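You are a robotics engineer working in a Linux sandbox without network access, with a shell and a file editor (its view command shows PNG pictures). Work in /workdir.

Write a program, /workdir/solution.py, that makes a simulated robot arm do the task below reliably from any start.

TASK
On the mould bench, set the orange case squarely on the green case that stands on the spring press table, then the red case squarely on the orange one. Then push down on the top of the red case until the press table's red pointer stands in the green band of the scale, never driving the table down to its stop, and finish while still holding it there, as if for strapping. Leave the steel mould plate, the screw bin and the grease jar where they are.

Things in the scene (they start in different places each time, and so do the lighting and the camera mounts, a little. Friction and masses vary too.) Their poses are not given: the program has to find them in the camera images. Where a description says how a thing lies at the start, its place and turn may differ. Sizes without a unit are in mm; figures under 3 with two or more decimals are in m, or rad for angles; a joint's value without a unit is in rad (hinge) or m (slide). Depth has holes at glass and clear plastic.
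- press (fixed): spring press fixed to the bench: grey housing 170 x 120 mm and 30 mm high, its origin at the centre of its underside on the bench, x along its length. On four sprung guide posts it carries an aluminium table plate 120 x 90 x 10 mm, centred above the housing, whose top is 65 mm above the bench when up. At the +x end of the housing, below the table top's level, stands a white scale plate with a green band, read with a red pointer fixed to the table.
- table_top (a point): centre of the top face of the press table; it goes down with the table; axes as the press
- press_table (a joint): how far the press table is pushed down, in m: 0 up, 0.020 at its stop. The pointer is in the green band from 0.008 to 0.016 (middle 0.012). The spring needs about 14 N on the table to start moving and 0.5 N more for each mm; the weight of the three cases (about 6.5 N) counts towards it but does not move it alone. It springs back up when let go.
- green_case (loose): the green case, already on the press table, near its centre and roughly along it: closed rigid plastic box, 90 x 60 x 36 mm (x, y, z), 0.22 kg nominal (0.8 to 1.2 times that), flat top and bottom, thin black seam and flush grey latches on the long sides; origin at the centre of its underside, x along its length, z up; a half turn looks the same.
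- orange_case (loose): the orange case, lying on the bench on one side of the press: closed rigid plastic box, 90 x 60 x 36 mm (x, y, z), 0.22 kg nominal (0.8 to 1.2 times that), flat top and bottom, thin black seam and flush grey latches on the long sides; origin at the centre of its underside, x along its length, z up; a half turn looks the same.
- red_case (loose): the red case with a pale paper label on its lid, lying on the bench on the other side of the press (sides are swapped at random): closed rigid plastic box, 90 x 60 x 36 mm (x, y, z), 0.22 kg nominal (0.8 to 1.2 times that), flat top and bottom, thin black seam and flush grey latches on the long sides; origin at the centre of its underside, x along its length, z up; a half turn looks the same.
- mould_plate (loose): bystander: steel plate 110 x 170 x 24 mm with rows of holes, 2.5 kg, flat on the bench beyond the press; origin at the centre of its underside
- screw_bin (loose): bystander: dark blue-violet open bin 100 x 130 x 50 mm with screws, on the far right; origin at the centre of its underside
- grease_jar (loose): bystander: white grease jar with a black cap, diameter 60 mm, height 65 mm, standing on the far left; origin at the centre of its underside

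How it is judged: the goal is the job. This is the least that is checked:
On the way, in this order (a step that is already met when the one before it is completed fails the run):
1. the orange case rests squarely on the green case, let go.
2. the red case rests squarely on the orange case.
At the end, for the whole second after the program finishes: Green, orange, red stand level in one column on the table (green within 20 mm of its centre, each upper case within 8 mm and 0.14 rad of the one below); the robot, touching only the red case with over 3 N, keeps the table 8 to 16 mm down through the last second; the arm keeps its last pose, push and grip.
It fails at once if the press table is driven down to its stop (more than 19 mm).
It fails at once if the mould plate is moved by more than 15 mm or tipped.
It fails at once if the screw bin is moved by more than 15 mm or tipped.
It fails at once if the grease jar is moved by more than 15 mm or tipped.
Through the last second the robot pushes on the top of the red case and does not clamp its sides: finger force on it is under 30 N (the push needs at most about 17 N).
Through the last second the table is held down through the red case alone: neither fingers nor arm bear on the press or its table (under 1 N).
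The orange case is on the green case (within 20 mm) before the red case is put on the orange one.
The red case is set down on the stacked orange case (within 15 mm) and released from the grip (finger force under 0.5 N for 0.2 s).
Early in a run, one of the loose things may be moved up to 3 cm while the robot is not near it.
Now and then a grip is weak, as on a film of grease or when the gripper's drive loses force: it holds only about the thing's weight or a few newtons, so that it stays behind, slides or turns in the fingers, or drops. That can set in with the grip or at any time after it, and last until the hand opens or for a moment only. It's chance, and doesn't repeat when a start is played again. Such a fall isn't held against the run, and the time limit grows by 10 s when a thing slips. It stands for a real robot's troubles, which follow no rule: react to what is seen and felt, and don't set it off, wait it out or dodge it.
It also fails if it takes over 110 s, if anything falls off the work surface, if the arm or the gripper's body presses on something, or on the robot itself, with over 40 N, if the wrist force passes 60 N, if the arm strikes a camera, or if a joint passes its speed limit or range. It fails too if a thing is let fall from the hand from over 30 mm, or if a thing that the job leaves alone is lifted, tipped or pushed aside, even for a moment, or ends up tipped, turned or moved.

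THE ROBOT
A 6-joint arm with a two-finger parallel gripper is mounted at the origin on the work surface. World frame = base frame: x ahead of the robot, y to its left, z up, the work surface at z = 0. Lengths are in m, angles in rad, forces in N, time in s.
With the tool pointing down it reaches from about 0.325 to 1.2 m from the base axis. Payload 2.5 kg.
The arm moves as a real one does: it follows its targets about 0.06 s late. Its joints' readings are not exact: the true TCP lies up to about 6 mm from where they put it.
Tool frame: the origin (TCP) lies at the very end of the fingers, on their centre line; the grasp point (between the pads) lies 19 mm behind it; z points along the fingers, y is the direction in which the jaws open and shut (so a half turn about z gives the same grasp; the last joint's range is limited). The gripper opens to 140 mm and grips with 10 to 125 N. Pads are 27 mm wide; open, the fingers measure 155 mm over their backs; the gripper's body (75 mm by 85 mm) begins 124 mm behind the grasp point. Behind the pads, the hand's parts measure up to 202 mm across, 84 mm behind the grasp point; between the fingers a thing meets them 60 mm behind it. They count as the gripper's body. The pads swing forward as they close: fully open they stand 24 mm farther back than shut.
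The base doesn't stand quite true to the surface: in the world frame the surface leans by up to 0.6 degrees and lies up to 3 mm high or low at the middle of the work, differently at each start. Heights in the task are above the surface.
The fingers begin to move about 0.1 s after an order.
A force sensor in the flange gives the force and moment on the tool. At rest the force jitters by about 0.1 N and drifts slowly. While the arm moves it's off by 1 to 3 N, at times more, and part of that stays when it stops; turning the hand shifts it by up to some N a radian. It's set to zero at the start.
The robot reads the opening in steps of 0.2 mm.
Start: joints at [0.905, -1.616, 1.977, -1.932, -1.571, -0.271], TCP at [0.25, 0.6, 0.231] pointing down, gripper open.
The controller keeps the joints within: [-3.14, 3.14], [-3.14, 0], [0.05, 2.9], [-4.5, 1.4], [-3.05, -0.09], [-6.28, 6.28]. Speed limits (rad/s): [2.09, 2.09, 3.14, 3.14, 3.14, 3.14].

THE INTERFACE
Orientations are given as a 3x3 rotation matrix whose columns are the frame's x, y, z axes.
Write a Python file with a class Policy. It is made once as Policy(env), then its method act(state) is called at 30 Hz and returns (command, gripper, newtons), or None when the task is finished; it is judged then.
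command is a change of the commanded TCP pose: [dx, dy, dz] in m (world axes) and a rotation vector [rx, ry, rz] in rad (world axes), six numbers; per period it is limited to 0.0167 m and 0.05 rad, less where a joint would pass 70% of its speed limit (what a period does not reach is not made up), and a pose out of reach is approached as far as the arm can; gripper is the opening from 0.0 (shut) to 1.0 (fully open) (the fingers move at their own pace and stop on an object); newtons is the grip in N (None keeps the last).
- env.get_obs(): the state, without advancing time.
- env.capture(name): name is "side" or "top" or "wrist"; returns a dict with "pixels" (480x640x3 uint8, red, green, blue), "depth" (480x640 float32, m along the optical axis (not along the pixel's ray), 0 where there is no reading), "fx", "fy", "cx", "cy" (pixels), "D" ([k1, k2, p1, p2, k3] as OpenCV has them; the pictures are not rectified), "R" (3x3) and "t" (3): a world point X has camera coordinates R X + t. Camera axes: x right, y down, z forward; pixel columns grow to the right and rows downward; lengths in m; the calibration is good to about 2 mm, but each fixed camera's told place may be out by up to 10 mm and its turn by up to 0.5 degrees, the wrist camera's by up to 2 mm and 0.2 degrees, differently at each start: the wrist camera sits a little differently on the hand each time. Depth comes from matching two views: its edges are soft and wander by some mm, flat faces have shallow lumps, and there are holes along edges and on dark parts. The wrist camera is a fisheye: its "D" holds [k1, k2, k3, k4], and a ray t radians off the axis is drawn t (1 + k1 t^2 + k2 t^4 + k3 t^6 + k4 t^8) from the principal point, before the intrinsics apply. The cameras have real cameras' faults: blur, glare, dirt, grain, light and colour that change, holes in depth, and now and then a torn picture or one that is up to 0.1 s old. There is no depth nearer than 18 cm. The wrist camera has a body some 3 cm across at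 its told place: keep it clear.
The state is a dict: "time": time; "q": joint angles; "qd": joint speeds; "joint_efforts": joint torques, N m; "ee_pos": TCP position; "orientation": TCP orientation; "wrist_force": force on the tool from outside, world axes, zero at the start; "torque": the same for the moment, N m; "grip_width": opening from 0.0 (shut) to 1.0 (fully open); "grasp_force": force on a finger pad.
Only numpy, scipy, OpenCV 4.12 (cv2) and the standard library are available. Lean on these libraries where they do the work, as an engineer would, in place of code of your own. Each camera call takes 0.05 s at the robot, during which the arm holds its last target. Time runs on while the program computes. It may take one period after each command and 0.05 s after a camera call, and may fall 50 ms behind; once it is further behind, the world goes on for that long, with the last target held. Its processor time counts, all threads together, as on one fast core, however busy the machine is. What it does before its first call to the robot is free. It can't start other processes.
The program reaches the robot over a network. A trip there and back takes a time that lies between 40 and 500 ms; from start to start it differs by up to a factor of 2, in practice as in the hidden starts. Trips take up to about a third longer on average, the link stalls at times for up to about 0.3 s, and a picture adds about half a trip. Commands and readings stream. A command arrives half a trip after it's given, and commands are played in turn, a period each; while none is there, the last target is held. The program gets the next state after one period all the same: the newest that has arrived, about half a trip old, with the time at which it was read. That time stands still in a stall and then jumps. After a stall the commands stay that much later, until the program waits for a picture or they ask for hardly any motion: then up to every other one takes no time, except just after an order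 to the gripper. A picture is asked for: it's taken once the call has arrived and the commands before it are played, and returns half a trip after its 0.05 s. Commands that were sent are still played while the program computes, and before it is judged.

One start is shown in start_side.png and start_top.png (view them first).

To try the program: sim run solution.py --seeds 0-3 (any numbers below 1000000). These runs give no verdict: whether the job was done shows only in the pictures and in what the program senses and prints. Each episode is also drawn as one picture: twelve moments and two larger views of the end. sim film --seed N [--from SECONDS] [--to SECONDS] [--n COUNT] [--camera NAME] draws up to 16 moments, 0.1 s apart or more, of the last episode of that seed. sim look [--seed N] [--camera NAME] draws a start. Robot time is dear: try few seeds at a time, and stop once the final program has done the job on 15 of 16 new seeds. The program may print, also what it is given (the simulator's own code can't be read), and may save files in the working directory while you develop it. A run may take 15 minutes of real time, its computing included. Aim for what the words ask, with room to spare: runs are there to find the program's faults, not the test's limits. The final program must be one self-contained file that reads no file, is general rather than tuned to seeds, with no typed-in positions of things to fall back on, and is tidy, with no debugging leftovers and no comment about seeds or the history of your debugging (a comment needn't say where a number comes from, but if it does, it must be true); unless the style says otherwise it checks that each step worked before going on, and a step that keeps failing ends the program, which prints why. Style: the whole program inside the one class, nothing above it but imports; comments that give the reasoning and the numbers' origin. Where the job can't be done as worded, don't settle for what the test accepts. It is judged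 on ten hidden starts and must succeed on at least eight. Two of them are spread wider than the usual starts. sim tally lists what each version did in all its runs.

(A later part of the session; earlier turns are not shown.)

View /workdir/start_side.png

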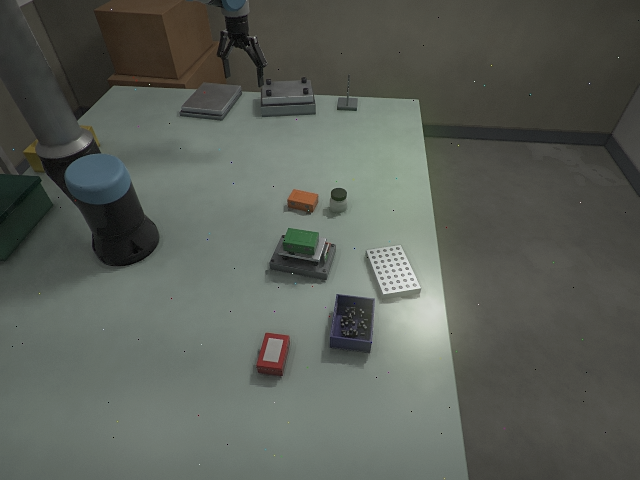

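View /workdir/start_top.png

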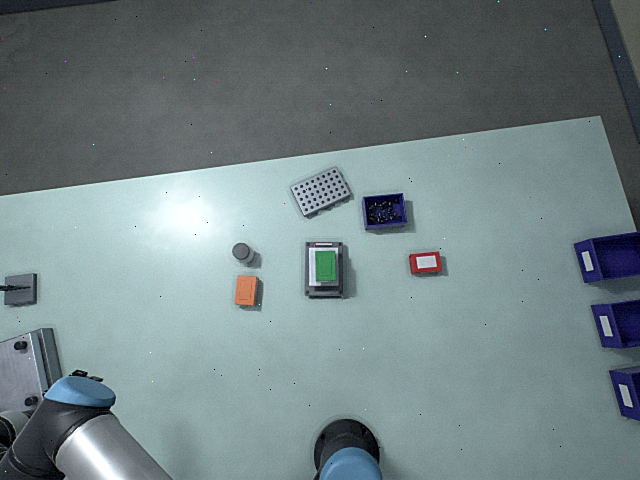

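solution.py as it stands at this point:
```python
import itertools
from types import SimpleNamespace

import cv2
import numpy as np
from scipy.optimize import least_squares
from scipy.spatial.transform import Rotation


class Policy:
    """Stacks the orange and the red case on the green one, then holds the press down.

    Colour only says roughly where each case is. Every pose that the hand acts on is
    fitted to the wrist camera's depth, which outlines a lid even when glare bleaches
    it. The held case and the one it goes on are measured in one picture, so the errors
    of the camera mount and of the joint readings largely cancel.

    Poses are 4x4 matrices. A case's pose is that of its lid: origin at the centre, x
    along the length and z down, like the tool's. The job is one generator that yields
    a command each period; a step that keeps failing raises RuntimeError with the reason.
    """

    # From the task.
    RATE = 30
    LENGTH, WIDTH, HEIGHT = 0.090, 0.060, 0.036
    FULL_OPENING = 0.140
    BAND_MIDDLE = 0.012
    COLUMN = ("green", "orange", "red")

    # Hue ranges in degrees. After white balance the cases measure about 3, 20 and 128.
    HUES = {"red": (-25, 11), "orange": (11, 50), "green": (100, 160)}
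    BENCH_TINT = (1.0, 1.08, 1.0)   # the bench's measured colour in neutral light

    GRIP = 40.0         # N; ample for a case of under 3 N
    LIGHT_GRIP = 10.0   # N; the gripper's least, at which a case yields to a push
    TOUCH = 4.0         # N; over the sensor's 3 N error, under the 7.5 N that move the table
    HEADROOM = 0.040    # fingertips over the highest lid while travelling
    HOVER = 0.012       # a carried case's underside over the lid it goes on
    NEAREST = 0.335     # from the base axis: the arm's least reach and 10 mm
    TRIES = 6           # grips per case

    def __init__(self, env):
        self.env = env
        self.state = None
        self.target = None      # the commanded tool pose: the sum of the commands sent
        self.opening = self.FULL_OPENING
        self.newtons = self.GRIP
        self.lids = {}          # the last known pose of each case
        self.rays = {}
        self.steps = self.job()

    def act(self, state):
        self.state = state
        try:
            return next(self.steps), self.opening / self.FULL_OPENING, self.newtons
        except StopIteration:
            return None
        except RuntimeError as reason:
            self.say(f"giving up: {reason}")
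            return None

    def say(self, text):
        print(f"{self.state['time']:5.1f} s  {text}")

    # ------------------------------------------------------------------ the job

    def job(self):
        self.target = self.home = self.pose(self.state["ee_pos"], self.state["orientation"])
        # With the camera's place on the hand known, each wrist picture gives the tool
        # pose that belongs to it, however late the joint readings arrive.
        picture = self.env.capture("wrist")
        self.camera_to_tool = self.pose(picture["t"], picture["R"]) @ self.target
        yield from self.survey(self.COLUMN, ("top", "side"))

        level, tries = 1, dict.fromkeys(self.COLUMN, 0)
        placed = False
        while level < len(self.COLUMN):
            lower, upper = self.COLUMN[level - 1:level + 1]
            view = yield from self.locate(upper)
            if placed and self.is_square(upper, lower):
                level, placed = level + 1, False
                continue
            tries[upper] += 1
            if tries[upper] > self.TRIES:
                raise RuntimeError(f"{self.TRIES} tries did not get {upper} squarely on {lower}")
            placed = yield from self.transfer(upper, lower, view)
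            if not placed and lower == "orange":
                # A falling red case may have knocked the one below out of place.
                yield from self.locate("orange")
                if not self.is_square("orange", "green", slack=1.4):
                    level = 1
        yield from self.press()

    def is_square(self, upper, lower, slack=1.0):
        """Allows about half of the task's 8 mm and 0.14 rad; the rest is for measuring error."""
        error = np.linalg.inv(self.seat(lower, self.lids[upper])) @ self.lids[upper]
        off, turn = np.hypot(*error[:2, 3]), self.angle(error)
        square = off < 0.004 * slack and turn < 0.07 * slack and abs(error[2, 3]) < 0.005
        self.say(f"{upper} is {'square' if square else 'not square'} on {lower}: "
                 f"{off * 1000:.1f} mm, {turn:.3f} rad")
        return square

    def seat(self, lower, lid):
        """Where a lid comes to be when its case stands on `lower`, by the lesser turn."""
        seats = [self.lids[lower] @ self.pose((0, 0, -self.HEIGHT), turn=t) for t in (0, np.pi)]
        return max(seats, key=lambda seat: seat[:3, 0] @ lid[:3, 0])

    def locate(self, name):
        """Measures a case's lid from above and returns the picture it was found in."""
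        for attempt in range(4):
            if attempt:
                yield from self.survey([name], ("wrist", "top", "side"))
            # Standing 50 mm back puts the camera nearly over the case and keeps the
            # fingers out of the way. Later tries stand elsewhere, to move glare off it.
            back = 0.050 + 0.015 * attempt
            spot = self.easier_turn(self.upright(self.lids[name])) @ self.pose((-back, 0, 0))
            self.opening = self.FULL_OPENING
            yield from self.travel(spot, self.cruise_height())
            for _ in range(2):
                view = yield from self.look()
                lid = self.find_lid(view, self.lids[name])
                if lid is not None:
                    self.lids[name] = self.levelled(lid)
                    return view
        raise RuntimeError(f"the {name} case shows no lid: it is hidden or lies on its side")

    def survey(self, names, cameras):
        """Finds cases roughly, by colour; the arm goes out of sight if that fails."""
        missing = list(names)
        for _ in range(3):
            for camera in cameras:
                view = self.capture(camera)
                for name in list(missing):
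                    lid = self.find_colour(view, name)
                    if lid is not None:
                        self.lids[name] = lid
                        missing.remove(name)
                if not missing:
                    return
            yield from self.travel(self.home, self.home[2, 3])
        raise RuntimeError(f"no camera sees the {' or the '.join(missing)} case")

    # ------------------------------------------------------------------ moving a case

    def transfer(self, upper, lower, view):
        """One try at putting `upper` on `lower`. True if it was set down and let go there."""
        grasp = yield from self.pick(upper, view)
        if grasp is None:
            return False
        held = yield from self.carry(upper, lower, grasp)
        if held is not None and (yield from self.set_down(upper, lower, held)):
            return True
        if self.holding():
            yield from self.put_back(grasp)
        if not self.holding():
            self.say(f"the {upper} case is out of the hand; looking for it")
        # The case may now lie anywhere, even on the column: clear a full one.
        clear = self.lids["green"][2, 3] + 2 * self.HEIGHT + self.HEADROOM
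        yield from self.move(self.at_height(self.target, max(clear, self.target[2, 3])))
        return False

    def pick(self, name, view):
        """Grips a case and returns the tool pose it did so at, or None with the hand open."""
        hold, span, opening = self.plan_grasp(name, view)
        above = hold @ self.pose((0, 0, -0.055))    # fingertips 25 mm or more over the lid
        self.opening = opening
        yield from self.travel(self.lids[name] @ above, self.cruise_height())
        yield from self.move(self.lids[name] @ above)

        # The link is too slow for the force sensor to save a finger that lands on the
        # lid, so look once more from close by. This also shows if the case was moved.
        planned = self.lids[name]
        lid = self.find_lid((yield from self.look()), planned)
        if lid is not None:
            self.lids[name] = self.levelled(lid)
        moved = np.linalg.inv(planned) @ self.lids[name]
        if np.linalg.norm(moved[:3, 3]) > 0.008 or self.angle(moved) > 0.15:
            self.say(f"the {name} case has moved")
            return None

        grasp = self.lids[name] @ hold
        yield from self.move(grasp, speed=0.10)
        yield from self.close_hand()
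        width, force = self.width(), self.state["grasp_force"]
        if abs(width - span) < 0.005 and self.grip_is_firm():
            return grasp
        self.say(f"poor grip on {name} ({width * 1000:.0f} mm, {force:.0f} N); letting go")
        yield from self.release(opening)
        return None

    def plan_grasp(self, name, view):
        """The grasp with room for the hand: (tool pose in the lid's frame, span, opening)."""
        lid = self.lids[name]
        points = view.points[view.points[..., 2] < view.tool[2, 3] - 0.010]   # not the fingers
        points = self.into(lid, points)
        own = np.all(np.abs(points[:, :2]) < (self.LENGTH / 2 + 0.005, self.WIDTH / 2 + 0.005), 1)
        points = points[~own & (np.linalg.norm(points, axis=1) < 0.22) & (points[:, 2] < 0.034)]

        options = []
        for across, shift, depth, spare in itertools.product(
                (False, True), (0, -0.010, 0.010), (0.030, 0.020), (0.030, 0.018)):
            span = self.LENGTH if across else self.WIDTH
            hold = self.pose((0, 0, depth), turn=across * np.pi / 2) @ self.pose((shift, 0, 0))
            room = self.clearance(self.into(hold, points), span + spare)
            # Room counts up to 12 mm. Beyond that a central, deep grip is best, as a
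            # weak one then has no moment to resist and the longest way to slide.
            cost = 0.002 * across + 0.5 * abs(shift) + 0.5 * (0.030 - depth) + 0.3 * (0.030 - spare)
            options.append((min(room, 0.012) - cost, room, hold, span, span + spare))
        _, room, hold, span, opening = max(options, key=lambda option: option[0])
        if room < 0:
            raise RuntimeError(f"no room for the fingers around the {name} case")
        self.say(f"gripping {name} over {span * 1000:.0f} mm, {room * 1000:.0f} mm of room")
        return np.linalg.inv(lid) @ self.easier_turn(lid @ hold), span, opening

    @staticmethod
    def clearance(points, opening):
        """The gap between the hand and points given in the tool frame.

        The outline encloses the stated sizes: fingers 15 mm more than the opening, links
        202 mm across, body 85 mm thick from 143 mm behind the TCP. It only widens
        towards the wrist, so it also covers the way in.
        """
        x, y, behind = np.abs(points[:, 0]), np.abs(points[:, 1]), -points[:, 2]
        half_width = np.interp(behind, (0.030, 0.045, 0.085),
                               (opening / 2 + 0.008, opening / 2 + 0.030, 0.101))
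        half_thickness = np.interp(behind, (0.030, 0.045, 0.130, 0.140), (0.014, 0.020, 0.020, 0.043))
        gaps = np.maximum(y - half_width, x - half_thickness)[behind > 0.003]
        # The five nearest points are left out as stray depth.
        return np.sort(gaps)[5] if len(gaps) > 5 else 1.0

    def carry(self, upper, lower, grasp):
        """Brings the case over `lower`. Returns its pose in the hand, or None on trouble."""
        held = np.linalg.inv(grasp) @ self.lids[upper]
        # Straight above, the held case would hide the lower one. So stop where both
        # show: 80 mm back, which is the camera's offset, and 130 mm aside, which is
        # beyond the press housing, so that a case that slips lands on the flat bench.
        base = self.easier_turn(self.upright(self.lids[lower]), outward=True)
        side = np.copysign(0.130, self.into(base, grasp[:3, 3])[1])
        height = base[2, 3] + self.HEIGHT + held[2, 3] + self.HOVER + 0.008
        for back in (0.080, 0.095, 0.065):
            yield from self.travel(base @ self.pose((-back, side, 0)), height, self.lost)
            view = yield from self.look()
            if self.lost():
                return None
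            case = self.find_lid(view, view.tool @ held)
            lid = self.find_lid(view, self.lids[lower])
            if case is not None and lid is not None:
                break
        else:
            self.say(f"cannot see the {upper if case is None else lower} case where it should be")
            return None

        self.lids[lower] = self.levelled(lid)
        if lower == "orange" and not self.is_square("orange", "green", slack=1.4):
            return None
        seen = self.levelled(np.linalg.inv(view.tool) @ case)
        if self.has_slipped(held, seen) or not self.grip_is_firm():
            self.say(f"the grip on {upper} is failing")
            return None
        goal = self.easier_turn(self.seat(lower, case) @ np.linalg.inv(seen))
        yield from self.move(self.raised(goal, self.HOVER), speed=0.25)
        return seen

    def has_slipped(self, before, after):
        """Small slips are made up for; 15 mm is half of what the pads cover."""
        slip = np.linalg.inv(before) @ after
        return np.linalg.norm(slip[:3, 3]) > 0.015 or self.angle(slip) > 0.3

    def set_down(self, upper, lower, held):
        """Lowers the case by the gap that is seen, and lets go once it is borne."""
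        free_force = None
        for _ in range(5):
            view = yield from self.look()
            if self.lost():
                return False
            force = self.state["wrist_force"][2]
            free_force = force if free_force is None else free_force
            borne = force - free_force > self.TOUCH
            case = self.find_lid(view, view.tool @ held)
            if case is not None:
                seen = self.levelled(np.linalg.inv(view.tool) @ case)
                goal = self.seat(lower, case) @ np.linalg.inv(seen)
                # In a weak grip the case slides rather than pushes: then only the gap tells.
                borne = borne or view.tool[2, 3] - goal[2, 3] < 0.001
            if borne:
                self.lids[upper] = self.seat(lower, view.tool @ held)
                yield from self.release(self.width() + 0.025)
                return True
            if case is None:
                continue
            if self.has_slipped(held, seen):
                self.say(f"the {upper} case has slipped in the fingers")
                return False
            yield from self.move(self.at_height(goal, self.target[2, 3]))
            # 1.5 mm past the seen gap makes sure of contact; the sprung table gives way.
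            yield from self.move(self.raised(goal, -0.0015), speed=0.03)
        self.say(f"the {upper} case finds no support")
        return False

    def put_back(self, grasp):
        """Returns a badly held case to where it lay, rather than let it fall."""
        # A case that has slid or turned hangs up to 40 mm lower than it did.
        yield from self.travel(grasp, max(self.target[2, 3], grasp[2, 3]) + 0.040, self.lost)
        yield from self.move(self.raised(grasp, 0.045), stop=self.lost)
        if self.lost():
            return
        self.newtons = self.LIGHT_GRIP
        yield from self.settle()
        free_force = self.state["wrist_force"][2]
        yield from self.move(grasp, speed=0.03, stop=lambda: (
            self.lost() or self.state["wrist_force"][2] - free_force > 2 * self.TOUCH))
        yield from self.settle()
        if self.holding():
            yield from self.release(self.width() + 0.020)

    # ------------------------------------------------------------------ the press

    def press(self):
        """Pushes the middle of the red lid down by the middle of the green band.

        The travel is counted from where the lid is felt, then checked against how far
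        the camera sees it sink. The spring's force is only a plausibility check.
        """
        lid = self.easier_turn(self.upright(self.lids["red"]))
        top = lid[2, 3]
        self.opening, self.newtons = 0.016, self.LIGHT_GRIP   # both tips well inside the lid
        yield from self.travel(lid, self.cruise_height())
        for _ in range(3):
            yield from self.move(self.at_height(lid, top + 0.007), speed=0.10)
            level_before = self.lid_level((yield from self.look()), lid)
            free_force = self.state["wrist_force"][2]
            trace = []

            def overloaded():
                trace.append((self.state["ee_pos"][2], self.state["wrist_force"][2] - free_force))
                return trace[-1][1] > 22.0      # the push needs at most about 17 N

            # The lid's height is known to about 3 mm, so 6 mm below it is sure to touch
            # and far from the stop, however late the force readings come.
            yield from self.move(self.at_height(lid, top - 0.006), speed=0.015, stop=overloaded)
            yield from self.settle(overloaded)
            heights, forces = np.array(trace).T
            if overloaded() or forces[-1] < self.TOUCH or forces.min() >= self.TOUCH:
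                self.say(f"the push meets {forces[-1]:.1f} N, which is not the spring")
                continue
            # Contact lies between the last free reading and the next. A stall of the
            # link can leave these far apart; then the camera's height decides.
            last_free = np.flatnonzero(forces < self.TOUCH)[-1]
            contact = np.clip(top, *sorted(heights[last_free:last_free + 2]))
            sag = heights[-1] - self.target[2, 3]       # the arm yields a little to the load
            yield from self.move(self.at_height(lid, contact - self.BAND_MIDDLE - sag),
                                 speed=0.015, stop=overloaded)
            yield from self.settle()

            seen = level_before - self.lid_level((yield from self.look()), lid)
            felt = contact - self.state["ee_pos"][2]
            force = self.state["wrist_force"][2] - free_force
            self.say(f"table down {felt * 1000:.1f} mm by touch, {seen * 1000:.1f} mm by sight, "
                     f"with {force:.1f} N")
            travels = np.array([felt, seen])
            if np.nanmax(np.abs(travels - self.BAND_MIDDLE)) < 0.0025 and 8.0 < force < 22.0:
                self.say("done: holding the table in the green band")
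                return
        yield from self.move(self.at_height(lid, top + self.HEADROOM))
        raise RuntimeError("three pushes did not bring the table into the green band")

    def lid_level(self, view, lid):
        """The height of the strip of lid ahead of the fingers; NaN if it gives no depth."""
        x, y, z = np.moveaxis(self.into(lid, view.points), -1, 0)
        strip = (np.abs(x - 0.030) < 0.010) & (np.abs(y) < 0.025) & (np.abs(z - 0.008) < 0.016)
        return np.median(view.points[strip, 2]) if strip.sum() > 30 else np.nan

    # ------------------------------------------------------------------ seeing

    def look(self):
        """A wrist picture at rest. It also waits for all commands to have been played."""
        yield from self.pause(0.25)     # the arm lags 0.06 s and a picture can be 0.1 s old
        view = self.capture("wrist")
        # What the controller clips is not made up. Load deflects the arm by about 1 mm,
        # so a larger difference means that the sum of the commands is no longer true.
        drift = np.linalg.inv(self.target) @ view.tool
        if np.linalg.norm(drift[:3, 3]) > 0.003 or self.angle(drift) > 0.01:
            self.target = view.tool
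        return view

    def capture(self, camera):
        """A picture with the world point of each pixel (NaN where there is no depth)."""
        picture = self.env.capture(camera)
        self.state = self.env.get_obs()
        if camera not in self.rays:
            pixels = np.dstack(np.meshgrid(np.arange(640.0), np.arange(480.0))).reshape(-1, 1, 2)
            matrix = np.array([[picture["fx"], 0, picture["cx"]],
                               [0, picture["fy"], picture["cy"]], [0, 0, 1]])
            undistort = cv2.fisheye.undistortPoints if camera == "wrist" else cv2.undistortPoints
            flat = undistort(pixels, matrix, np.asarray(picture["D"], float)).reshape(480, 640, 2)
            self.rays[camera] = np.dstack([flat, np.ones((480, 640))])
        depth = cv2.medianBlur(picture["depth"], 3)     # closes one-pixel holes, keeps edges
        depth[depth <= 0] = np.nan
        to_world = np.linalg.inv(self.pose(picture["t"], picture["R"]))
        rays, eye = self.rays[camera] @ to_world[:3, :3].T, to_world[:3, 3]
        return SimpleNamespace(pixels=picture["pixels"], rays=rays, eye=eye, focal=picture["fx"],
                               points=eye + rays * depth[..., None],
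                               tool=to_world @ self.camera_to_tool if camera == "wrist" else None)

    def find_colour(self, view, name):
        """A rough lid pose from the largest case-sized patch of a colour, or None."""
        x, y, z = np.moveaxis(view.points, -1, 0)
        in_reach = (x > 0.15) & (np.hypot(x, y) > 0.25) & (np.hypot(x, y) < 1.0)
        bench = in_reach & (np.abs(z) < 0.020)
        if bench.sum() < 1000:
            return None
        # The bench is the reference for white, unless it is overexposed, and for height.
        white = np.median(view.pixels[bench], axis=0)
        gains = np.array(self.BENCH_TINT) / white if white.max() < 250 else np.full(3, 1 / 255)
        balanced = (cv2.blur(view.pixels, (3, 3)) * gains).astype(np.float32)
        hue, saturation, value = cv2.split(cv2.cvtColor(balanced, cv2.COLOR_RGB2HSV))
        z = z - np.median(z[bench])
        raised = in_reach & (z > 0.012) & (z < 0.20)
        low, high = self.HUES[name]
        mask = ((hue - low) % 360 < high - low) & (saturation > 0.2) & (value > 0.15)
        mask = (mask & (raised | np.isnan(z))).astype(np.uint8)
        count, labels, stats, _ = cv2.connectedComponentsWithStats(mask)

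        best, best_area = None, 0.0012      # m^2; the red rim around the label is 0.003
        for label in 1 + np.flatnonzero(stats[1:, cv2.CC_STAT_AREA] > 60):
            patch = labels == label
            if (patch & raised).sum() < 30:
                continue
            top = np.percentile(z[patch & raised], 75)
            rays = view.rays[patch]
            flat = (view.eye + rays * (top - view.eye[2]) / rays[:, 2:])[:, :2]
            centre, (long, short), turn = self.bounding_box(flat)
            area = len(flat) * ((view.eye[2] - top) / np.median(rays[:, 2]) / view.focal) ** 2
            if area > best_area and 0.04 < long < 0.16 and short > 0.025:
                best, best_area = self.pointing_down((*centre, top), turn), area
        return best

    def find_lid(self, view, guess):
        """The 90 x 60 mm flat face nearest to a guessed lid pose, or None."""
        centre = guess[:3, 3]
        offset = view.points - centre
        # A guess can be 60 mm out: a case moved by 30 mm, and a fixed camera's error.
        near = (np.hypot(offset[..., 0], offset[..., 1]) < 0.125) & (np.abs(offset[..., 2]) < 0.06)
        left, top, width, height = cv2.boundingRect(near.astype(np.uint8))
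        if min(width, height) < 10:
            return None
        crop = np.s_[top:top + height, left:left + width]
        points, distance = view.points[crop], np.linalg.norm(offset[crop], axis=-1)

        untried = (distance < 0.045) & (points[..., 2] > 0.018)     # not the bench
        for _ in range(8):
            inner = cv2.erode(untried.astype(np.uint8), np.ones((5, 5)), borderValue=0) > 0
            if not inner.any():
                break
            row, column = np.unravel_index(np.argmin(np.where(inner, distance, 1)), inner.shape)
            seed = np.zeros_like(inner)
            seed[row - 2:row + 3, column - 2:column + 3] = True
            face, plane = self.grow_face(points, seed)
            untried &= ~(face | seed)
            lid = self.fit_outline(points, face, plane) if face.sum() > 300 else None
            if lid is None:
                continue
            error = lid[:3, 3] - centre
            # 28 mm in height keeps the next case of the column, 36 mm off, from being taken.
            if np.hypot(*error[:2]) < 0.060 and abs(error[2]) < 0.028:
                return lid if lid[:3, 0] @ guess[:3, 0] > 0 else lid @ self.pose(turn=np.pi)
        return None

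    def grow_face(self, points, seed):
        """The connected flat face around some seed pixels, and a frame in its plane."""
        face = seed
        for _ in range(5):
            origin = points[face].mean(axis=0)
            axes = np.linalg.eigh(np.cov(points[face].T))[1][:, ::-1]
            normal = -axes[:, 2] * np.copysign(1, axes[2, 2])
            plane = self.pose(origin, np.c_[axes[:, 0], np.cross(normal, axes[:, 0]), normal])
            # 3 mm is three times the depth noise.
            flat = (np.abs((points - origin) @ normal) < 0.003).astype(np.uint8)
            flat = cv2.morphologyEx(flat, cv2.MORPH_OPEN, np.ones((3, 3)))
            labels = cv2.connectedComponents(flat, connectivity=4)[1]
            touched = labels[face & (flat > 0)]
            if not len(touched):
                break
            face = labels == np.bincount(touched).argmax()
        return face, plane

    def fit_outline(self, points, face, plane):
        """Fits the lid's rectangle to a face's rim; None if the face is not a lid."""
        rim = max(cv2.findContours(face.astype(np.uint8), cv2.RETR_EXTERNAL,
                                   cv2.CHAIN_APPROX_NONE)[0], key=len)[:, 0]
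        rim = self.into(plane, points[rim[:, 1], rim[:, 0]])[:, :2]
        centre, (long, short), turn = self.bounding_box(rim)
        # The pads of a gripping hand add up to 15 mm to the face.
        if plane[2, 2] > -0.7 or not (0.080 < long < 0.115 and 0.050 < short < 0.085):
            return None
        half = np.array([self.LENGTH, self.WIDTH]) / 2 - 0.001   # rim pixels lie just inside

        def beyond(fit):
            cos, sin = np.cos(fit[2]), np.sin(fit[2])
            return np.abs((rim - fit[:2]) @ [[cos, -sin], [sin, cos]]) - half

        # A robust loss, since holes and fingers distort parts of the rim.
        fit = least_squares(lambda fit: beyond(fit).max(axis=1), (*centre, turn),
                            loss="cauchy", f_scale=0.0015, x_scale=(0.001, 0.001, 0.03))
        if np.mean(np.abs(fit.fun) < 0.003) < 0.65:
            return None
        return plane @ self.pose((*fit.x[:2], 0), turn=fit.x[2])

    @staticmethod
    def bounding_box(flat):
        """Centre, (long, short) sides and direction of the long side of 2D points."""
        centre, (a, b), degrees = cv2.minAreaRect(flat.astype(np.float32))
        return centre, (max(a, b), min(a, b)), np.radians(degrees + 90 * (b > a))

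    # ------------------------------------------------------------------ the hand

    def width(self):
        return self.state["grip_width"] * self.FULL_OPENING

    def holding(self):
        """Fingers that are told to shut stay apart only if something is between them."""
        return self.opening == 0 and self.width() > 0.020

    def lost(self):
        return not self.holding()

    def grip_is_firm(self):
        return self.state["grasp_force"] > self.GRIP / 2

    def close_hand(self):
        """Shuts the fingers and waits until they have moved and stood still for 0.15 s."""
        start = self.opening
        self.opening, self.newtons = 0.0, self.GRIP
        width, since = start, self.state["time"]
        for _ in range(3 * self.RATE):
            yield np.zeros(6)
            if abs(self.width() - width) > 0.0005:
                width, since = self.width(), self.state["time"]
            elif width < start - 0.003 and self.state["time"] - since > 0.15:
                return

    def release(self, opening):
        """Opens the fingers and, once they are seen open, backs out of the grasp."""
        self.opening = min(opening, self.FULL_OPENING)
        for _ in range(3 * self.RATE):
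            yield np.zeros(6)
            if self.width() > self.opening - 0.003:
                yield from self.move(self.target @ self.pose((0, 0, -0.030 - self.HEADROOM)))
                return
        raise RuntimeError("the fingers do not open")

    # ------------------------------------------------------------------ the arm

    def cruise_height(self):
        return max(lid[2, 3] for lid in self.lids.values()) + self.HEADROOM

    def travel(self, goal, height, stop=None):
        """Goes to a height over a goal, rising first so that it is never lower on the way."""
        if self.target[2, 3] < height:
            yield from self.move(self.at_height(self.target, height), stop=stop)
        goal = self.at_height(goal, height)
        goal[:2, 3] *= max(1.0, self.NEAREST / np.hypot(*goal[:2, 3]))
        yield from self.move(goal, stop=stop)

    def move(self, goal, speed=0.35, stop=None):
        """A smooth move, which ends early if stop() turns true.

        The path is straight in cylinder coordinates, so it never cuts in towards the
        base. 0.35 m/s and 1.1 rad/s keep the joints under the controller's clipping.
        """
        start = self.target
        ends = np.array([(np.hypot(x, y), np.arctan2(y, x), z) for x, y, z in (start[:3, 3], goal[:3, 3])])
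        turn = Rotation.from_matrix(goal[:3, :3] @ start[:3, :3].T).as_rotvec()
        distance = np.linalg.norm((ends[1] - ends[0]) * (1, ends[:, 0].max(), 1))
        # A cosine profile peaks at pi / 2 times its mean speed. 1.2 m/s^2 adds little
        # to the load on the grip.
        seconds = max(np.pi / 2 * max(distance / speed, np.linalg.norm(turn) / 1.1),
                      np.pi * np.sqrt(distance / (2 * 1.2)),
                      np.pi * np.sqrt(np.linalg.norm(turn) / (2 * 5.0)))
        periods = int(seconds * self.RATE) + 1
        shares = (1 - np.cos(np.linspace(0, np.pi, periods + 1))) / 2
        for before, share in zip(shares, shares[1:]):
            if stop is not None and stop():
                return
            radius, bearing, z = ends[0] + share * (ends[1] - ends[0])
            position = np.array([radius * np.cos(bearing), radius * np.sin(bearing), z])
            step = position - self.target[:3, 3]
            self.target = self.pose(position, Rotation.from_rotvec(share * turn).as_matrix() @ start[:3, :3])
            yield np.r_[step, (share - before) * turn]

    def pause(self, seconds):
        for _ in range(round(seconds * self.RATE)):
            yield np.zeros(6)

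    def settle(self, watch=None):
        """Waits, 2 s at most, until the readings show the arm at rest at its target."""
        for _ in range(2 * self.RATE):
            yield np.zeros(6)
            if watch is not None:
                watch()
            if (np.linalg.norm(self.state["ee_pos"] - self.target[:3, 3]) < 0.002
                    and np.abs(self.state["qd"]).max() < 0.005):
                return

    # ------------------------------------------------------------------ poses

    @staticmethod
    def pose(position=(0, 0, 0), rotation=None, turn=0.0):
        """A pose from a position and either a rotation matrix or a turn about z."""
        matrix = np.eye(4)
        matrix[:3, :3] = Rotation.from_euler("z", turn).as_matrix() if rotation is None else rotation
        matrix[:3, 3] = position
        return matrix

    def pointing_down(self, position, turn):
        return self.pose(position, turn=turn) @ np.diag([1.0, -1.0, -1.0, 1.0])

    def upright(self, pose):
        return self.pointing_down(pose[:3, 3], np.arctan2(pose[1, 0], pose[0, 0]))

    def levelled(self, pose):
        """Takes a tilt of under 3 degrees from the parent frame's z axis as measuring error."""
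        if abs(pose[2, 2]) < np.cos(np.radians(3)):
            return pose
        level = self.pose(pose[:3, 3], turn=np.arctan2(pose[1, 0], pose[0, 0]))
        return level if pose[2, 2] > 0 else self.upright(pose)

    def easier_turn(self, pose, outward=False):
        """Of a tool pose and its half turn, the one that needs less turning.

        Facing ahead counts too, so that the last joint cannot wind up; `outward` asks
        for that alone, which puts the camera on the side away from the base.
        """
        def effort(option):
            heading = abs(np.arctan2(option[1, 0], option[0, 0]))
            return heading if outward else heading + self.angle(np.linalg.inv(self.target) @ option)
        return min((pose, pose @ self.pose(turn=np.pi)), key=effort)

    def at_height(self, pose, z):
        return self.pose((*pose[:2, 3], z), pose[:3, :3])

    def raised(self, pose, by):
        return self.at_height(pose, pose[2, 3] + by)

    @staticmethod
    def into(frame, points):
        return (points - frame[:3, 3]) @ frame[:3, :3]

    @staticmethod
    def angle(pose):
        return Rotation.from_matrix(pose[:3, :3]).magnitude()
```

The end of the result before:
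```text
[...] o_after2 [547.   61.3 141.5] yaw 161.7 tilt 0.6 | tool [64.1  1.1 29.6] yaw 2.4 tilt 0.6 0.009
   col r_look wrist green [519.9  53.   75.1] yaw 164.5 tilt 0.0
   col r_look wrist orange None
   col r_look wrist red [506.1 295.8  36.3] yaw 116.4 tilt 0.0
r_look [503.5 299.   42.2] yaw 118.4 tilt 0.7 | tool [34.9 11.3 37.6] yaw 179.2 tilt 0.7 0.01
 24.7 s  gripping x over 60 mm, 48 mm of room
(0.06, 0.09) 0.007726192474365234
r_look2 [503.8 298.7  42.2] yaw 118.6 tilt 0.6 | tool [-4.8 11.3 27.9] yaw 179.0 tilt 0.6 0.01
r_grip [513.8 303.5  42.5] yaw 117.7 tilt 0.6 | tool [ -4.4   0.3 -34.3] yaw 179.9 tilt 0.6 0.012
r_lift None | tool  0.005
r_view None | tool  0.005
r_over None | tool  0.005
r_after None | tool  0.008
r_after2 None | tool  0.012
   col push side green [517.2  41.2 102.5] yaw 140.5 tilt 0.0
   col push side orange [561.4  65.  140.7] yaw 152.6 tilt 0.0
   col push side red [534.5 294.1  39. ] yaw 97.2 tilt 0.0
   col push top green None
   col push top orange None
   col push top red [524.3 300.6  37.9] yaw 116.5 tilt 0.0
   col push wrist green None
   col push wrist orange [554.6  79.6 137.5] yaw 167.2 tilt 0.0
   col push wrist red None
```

```bash
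cd /workdir; python3 - <<'E'
s=open('solution.py').read()
def rep(a,b):
    global s
    assert s.count(a)==1,a
    s=s.replace(a,b)
rep('''            if not placed and lower == "orange":
                # A falling red case may have knocked the one below out of place.
                yield from self.locate("orange")
                if not self.is_square("orange", "green", slack=1.4):
                    level = 1
''','''            if self.lower_in_doubt:
                self.lower_in_doubt = False
                if level == 1:
                    yield from self.locate(lower)
                else:
                    level, placed = 1, True     # look at the orange case again, and reseat it
''')
rep('''        self.rays = {}
''','''        self.lower_in_doubt = False     # the case to stack on was not seen in its place
        self.rays = {}
''')
rep('''        if self.holding():
            yield from self.put_back(grasp)
        if not self.holding():
            self.say(f"the {upper} case is out of the hand; looking for it")
        # The case may now lie anywhere, even on the column: clear a full one.
        clear = self.lids["green"][2, 3] + 2 * self.HEIGHT + self.HEADROOM
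        yield from self.move(self.at_height(self.target, max(clear, self.target[2, 3])))
        return False
''','''        if self.holding() and (yield from self.put_back(grasp)):
            return False
        self.say(f"the {upper} case has slipped out of the hand")
        # It may now lie anywhere, even on the column: clear a full one before opening.
        clear = self.lids["green"][2, 3] + 2 * self.HEIGHT + self.HEADROOM
        yield from self.move(self.at_height(self.target, max(clear, self.target[2, 3])))
        self.opening = self.FULL_OPENING
        yield from self.pause(0.5)      # for the fingers to open and the case to come to rest
        yield from self.survey([upper], ("wrist", "top", "side"))
        return False
''')
rep('''            self.say(f"cannot see the {upper if case is None else lower} case where it should be")
''','''            self.say(f"cannot see the {upper if case is None else lower} case where it should be")
            self.lower_in_doubt = lid is None
''')
rep('''slack=1.4):
            return None''','''slack=1.4):
            self.lower_in_doubt = True
            return None''')
rep('''where it lay, rather than let it fall."""''','''where it lay. False if it falls on the way."""''')
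rep('''        if self.lost():
            return
        self.newtons''','''        if self.lost():
            return False
        self.newtons''')
rep('''        if self.holding():
            yield from self.release(self.width() + 0.020)
''','''        if self.lost():
            return False
        yield from self.release(self.width() + 0.020)
        return True
''')
open('solution.py','w').write(s)
E
cat > devtail.py <<'E'

import pickle, time, os
Base = Policy
class Policy(Base):
    def __init__(s, env):
        super().__init__(env); s.dir='/workdir/data/r%d'%(time.time()*10); os.makedirs(s.dir); s.k=0; s.log=[]; print(s.dir)
        outer=s
        class E:
            def capture(_, n):
                c=env.capture(n); pickle.dump((n,c,env.get_obs(),dict(outer.lids),outer.log),open('%s/%03d.pkl'%(outer.dir,outer.k),'wb')); outer.k+=1; outer.log=[]
                return c
            def get_obs(_): return env.get_obs()
        s.env=E()
    def act(s, st):
        s.log.append((st['time'],st['ee_pos'],st['wrist_force'],st['grip_width'],st['grasp_force']))
        r=super().act(st)
        if r is None: s.env.capture('side'); s.env.capture('wrist')
        return r
    def find_lid(s, v, g):
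        L=super().find_lid(v,g)
        if L is None: s.say('   NO LID pic %d near %s'%(s.k-1,np.round(g[:3,3],3)))
        elif np.linalg.norm(L[:3,3]-g[:3,3])>.003 or abs(L[2,2])<.998: s.say('   pic %d lid %s delta %s tilt %.1f'%(s.k-1,np.round(L[:3,3],3),np.round((L-g)[:3,3]*1e3,1),np.degrees(np.arccos(abs(L[2,2])))))
        return L
E
cat solution.py devtail.py > dev.py; sim run dev.py --seeds 0-2
```

```text
seed 0: ran (39.04 s, 0.2 s of it while the program computed)
  peaks (forces smoothed over 0.04 s; joint_speed as a share of its limit): {'wrist_N': 13.67, 'joint_speed': 0.5}
  printed:
    /workdir/data/r17992249712
      6.7 s     pic 2 lid [ 0.491 -0.304  0.039] delta [ 4.6 13.5  4.3] tilt 0.3
      6.7 s  gripping orange over 60 mm, 31 mm of room
     13.9 s     pic 4 lid [0.524 0.066 0.105] delta [-8.5  1.1  3. ] tilt 0.9
     19.0 s  orange is square on green: 0.5 mm, 0.007 rad
     20.9 s     pic 8 lid [0.505 0.299 0.042] delta [-9.9  1.3  4.8] tilt 0.3
     20.9 s  gripping red over 60 mm, 74 mm of room
     26.8 s  orange is square on green: 1.4 mm, 0.010 rad
     32.2 s  red is square on orange: 0.3 mm, 0.013 rad
     37.0 s  table down 11.8 mm by touch, 11.5 mm by sight, with 13.3 N
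     37.0 s  done: holding the table in the green band
seed 1: ran (41.51 s, 0.21 s of it while the program computed)
  peaks (forces smoothed over 0.04 s; joint_speed as a share of its limit): {'wrist_N': 14.1, 'joint_speed': 0.36}
  printed:
    /workdir/data/r17992249710
      4.0 s     pic 2 lid [0.565 0.277 0.038] delta [ 6.  -6.5  1. ] tilt 0.2
      4.0 s  gripping orange over 60 mm, 16 mm of room
      5.8 s     pic 3 lid [0.558 0.259 0.039] delta [ -7.6 -18.3   0.3] tilt 0.8
      5.8 s  the orange case has moved
      7.6 s  gripping orange over 60 mm, 28 mm of room
     14.3 s     pic 6 lid [ 0.607 -0.044  0.103] delta [ 7.6 -6.2  3.4] tilt 0.6
     20.0 s  orange is square on green: 0.5 mm, 0.002 rad
     22.5 s     pic 10 lid [ 0.452 -0.37   0.04 ] delta [  8.4 -11.3   5.5] tilt 0.9
     22.5 s  gripping red over 60 mm, 24 mm of room
     28.4 s  orange is square on green: 1.4 mm, 0.011 rad
     33.9 s  red is square on orange: 1.4 mm, 0.015 rad
     39.1 s  table down 11.9 mm by touch, 11.6 mm by sight, with 13.1 N
     39.1 s  done: holding the table in the green band
seed 2: stopped at 0.00 s: the program stopped with an error, or used up its computing time (0.0 s)
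  peaks (forces smoothed over 0.04 s; joint_speed as a share of its limit): {'wrist_N': 0.0, 'joint_speed': 0.0}
  printed:
    Traceback (most recent call last):
      File "/workdir/dev.py", line 665, in __init__
        super().__init__(env); s.dir='/workdir/data/r%d'%(time.time()*10); os.makedirs(s.dir); s.k=0; s.log=[]; print(s.dir)
                                                                           ~~~~~~~~~~~^^^^^^^
    FileExistsError: [Errno 17] File exists: '/workdir/data/r17992249710'
seed 0 drawn, picture: /workdir/pics/film_7_0.png
seed 1 drawn, picture: /workdir/pics/film_7_1.png
3 run
```

View /workdir/pics/film_7_1.png

```bash
cd /workdir; sed -i "s|s.dir='/workdir/data/r%d'%(time.time()\*10); os.makedirs(s.dir)|import tempfile; s.dir=tempfile.mkdtemp(prefix='r',dir='/workdir/data'); os.chmod(s.dir,0o777)|" devtail.py; cat solution.py devtail.py > dev.py; for s in 2 11 17 25; do sim run dev.py --seeds $s; done
```

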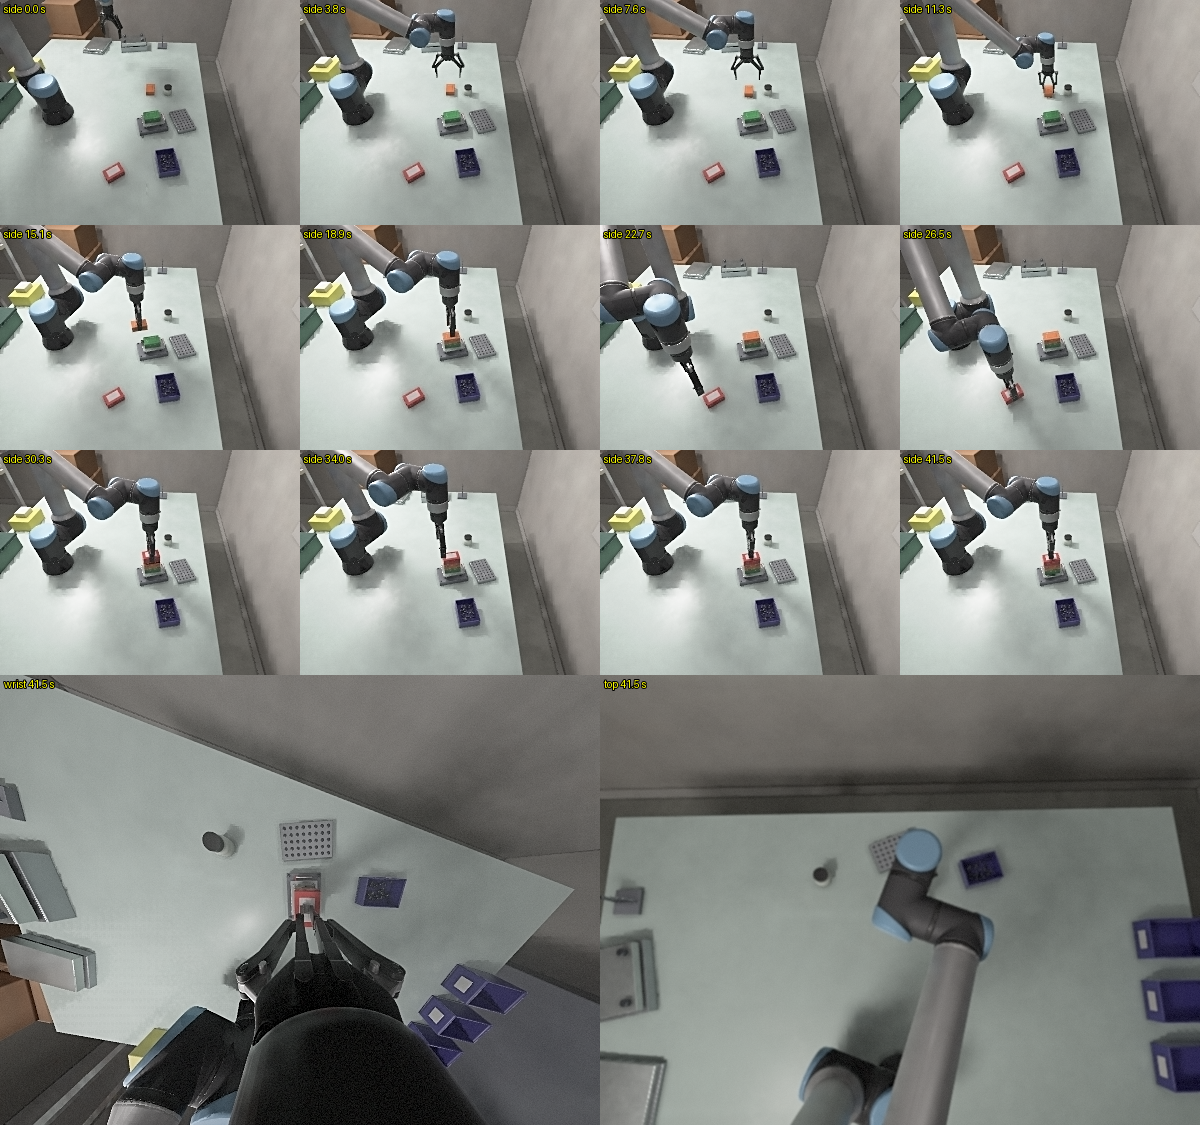

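```text
seed 2: ran (37.63 s, 0.2 s of it while the program computed)
  peaks (forces smoothed over 0.04 s; joint_speed as a share of its limit): {'wrist_N': 14.66, 'joint_speed': 0.35}
  printed:
    /workdir/data/rj9xp_48u
      6.0 s     pic 2 lid [ 0.5   -0.197  0.035] delta [-6.7  2.4 -0.2] tilt 0.4
      6.0 s  gripping orange over 60 mm, 28 mm of room
     11.5 s     pic 4 lid [ 0.464 -0.021  0.101] delta [-8.9  1.5  0.2] tilt 0.7
     16.8 s  orange is square on green: 1.1 mm, 0.012 rad
     19.4 s     pic 8 lid [0.55  0.325 0.039] delta [-1.9 31.3  2.6] tilt 0.5
     19.4 s  gripping red over 60 mm, 92 mm of room
     25.1 s  orange is square on green: 1.8 mm, 0.013 rad
     30.4 s  red is square on orange: 1.2 mm, 0.002 rad
     35.5 s  table down 11.9 mm by touch, 11.9 mm by sight, with 13.8 N
     35.5 s  done: holding the table in the green band
seed 2 drawn, picture: /workdir/pics/film_8_2.png
1 run
seed 11: ran (39.06 s, 0.18 s of it while the program computed)
  peaks (forces smoothed over 0.04 s; joint_speed as a share of its limit): {'wrist_N': 14.57, 'joint_speed': 0.34}
  printed:
    /workdir/data/rx8xoo7on
      4.1 s     pic 2 lid [0.626 0.335 0.033] delta [ 17.3 -14.5  -0.6] tilt 0.4
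      4.1 s  gripping orange over 60 mm, 20 mm of room
     12.4 s     pic 4 lid [ 0.564 -0.058  0.099] delta [ 5.   2.7 -2.6] tilt 0.6
     18.0 s  orange is square on green: 1.0 mm, 0.025 rad
     20.3 s     pic 8 lid [ 0.424 -0.348  0.034] delta [ 8.5  1.9 -3.2] tilt 0.5
     20.3 s  gripping red over 60 mm, 94 mm of room
     26.3 s  orange is square on green: 1.3 mm, 0.004 rad
     31.8 s  red is square on orange: 0.3 mm, 0.011 rad
     36.9 s  table down 11.8 mm by touch, 11.9 mm by sight, with 13.9 N
     36.9 s  done: holding the table in the green band
seed 11 drawn, picture: /workdir/pics/film_9_11.png
1 run
seed 17: ran (46.83 s, 0.17 s of it while the program computed)
  peaks (forces smoothed over 0.04 s; joint_speed as a share of its limit): {'wrist_N': 13.64, 'joint_speed': 0.56}
  printed:
    /workdir/data/rqfoz9st3
      3.2 s     pic 2 lid [0.41  0.352 0.042] delta [ 7.  -1.9  1.3] tilt 0.2
      3.2 s  gripping orange over 90 mm, 23 mm of room
     11.3 s     pic 4 lid [ 0.544 -0.098  0.104] delta [10.3 -5.1  4.3] tilt 0.2
     19.9 s  orange is square on green: 2.5 mm, 0.004 rad
     21.5 s     pic 8 lid [ 0.45  -0.194  0.037] delta [26.6  9.9  3.7] tilt 0.9
     21.5 s  gripping red over 90 mm, 31 mm of room
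     30.5 s  orange is square on green: 4.0 mm, 0.000 rad
     39.2 s  red is square on orange: 2.6 mm, 0.001 rad
     44.5 s  table down 11.8 mm by touch, 11.7 mm by sight, with 12.9 N
     44.5 s  done: holding the table in the green band
seed 17 drawn, picture: /workdir/pics/film_10_17.png
1 run
seed 25: ran (44.84 s, 0.17 s of it while the program computed)
  peaks (forces smoothed over 0.04 s; joint_speed as a share of its limit): {'wrist_N': 14.61, 'joint_speed': 0.39}
  printed:
    /workdir/data/rp1otc7ap
      7.0 s     pic 2 lid [ 0.55  -0.316  0.04 ] delta [ 6.7 -0.6  2.7] tilt 0.8
      7.0 s  gripping orange over 60 mm, 55 mm of room
     14.5 s     pic 4 lid [ 0.573 -0.181  0.104] delta [9.8 1.5 3.9] tilt 0.5
     20.4 s  orange is square on green: 0.6 mm, 0.006 rad
     23.6 s     pic 8 lid [0.489 0.315 0.038] delta [-5.1 30.6  4.2] tilt 0.3
     23.6 s  gripping red over 60 mm, 55 mm of room
     30.6 s  orange is square on green: 1.4 mm, 0.003 rad
     36.8 s  red is square on orange: 0.5 mm, 0.001 rad
     42.3 s  table down 11.9 mm by touch, 11.9 mm by sight, with 13.3 N
     42.3 s  done: holding the table in the green band
seed 25 drawn, picture: /workdir/pics/film_11_25.png
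1 run
```

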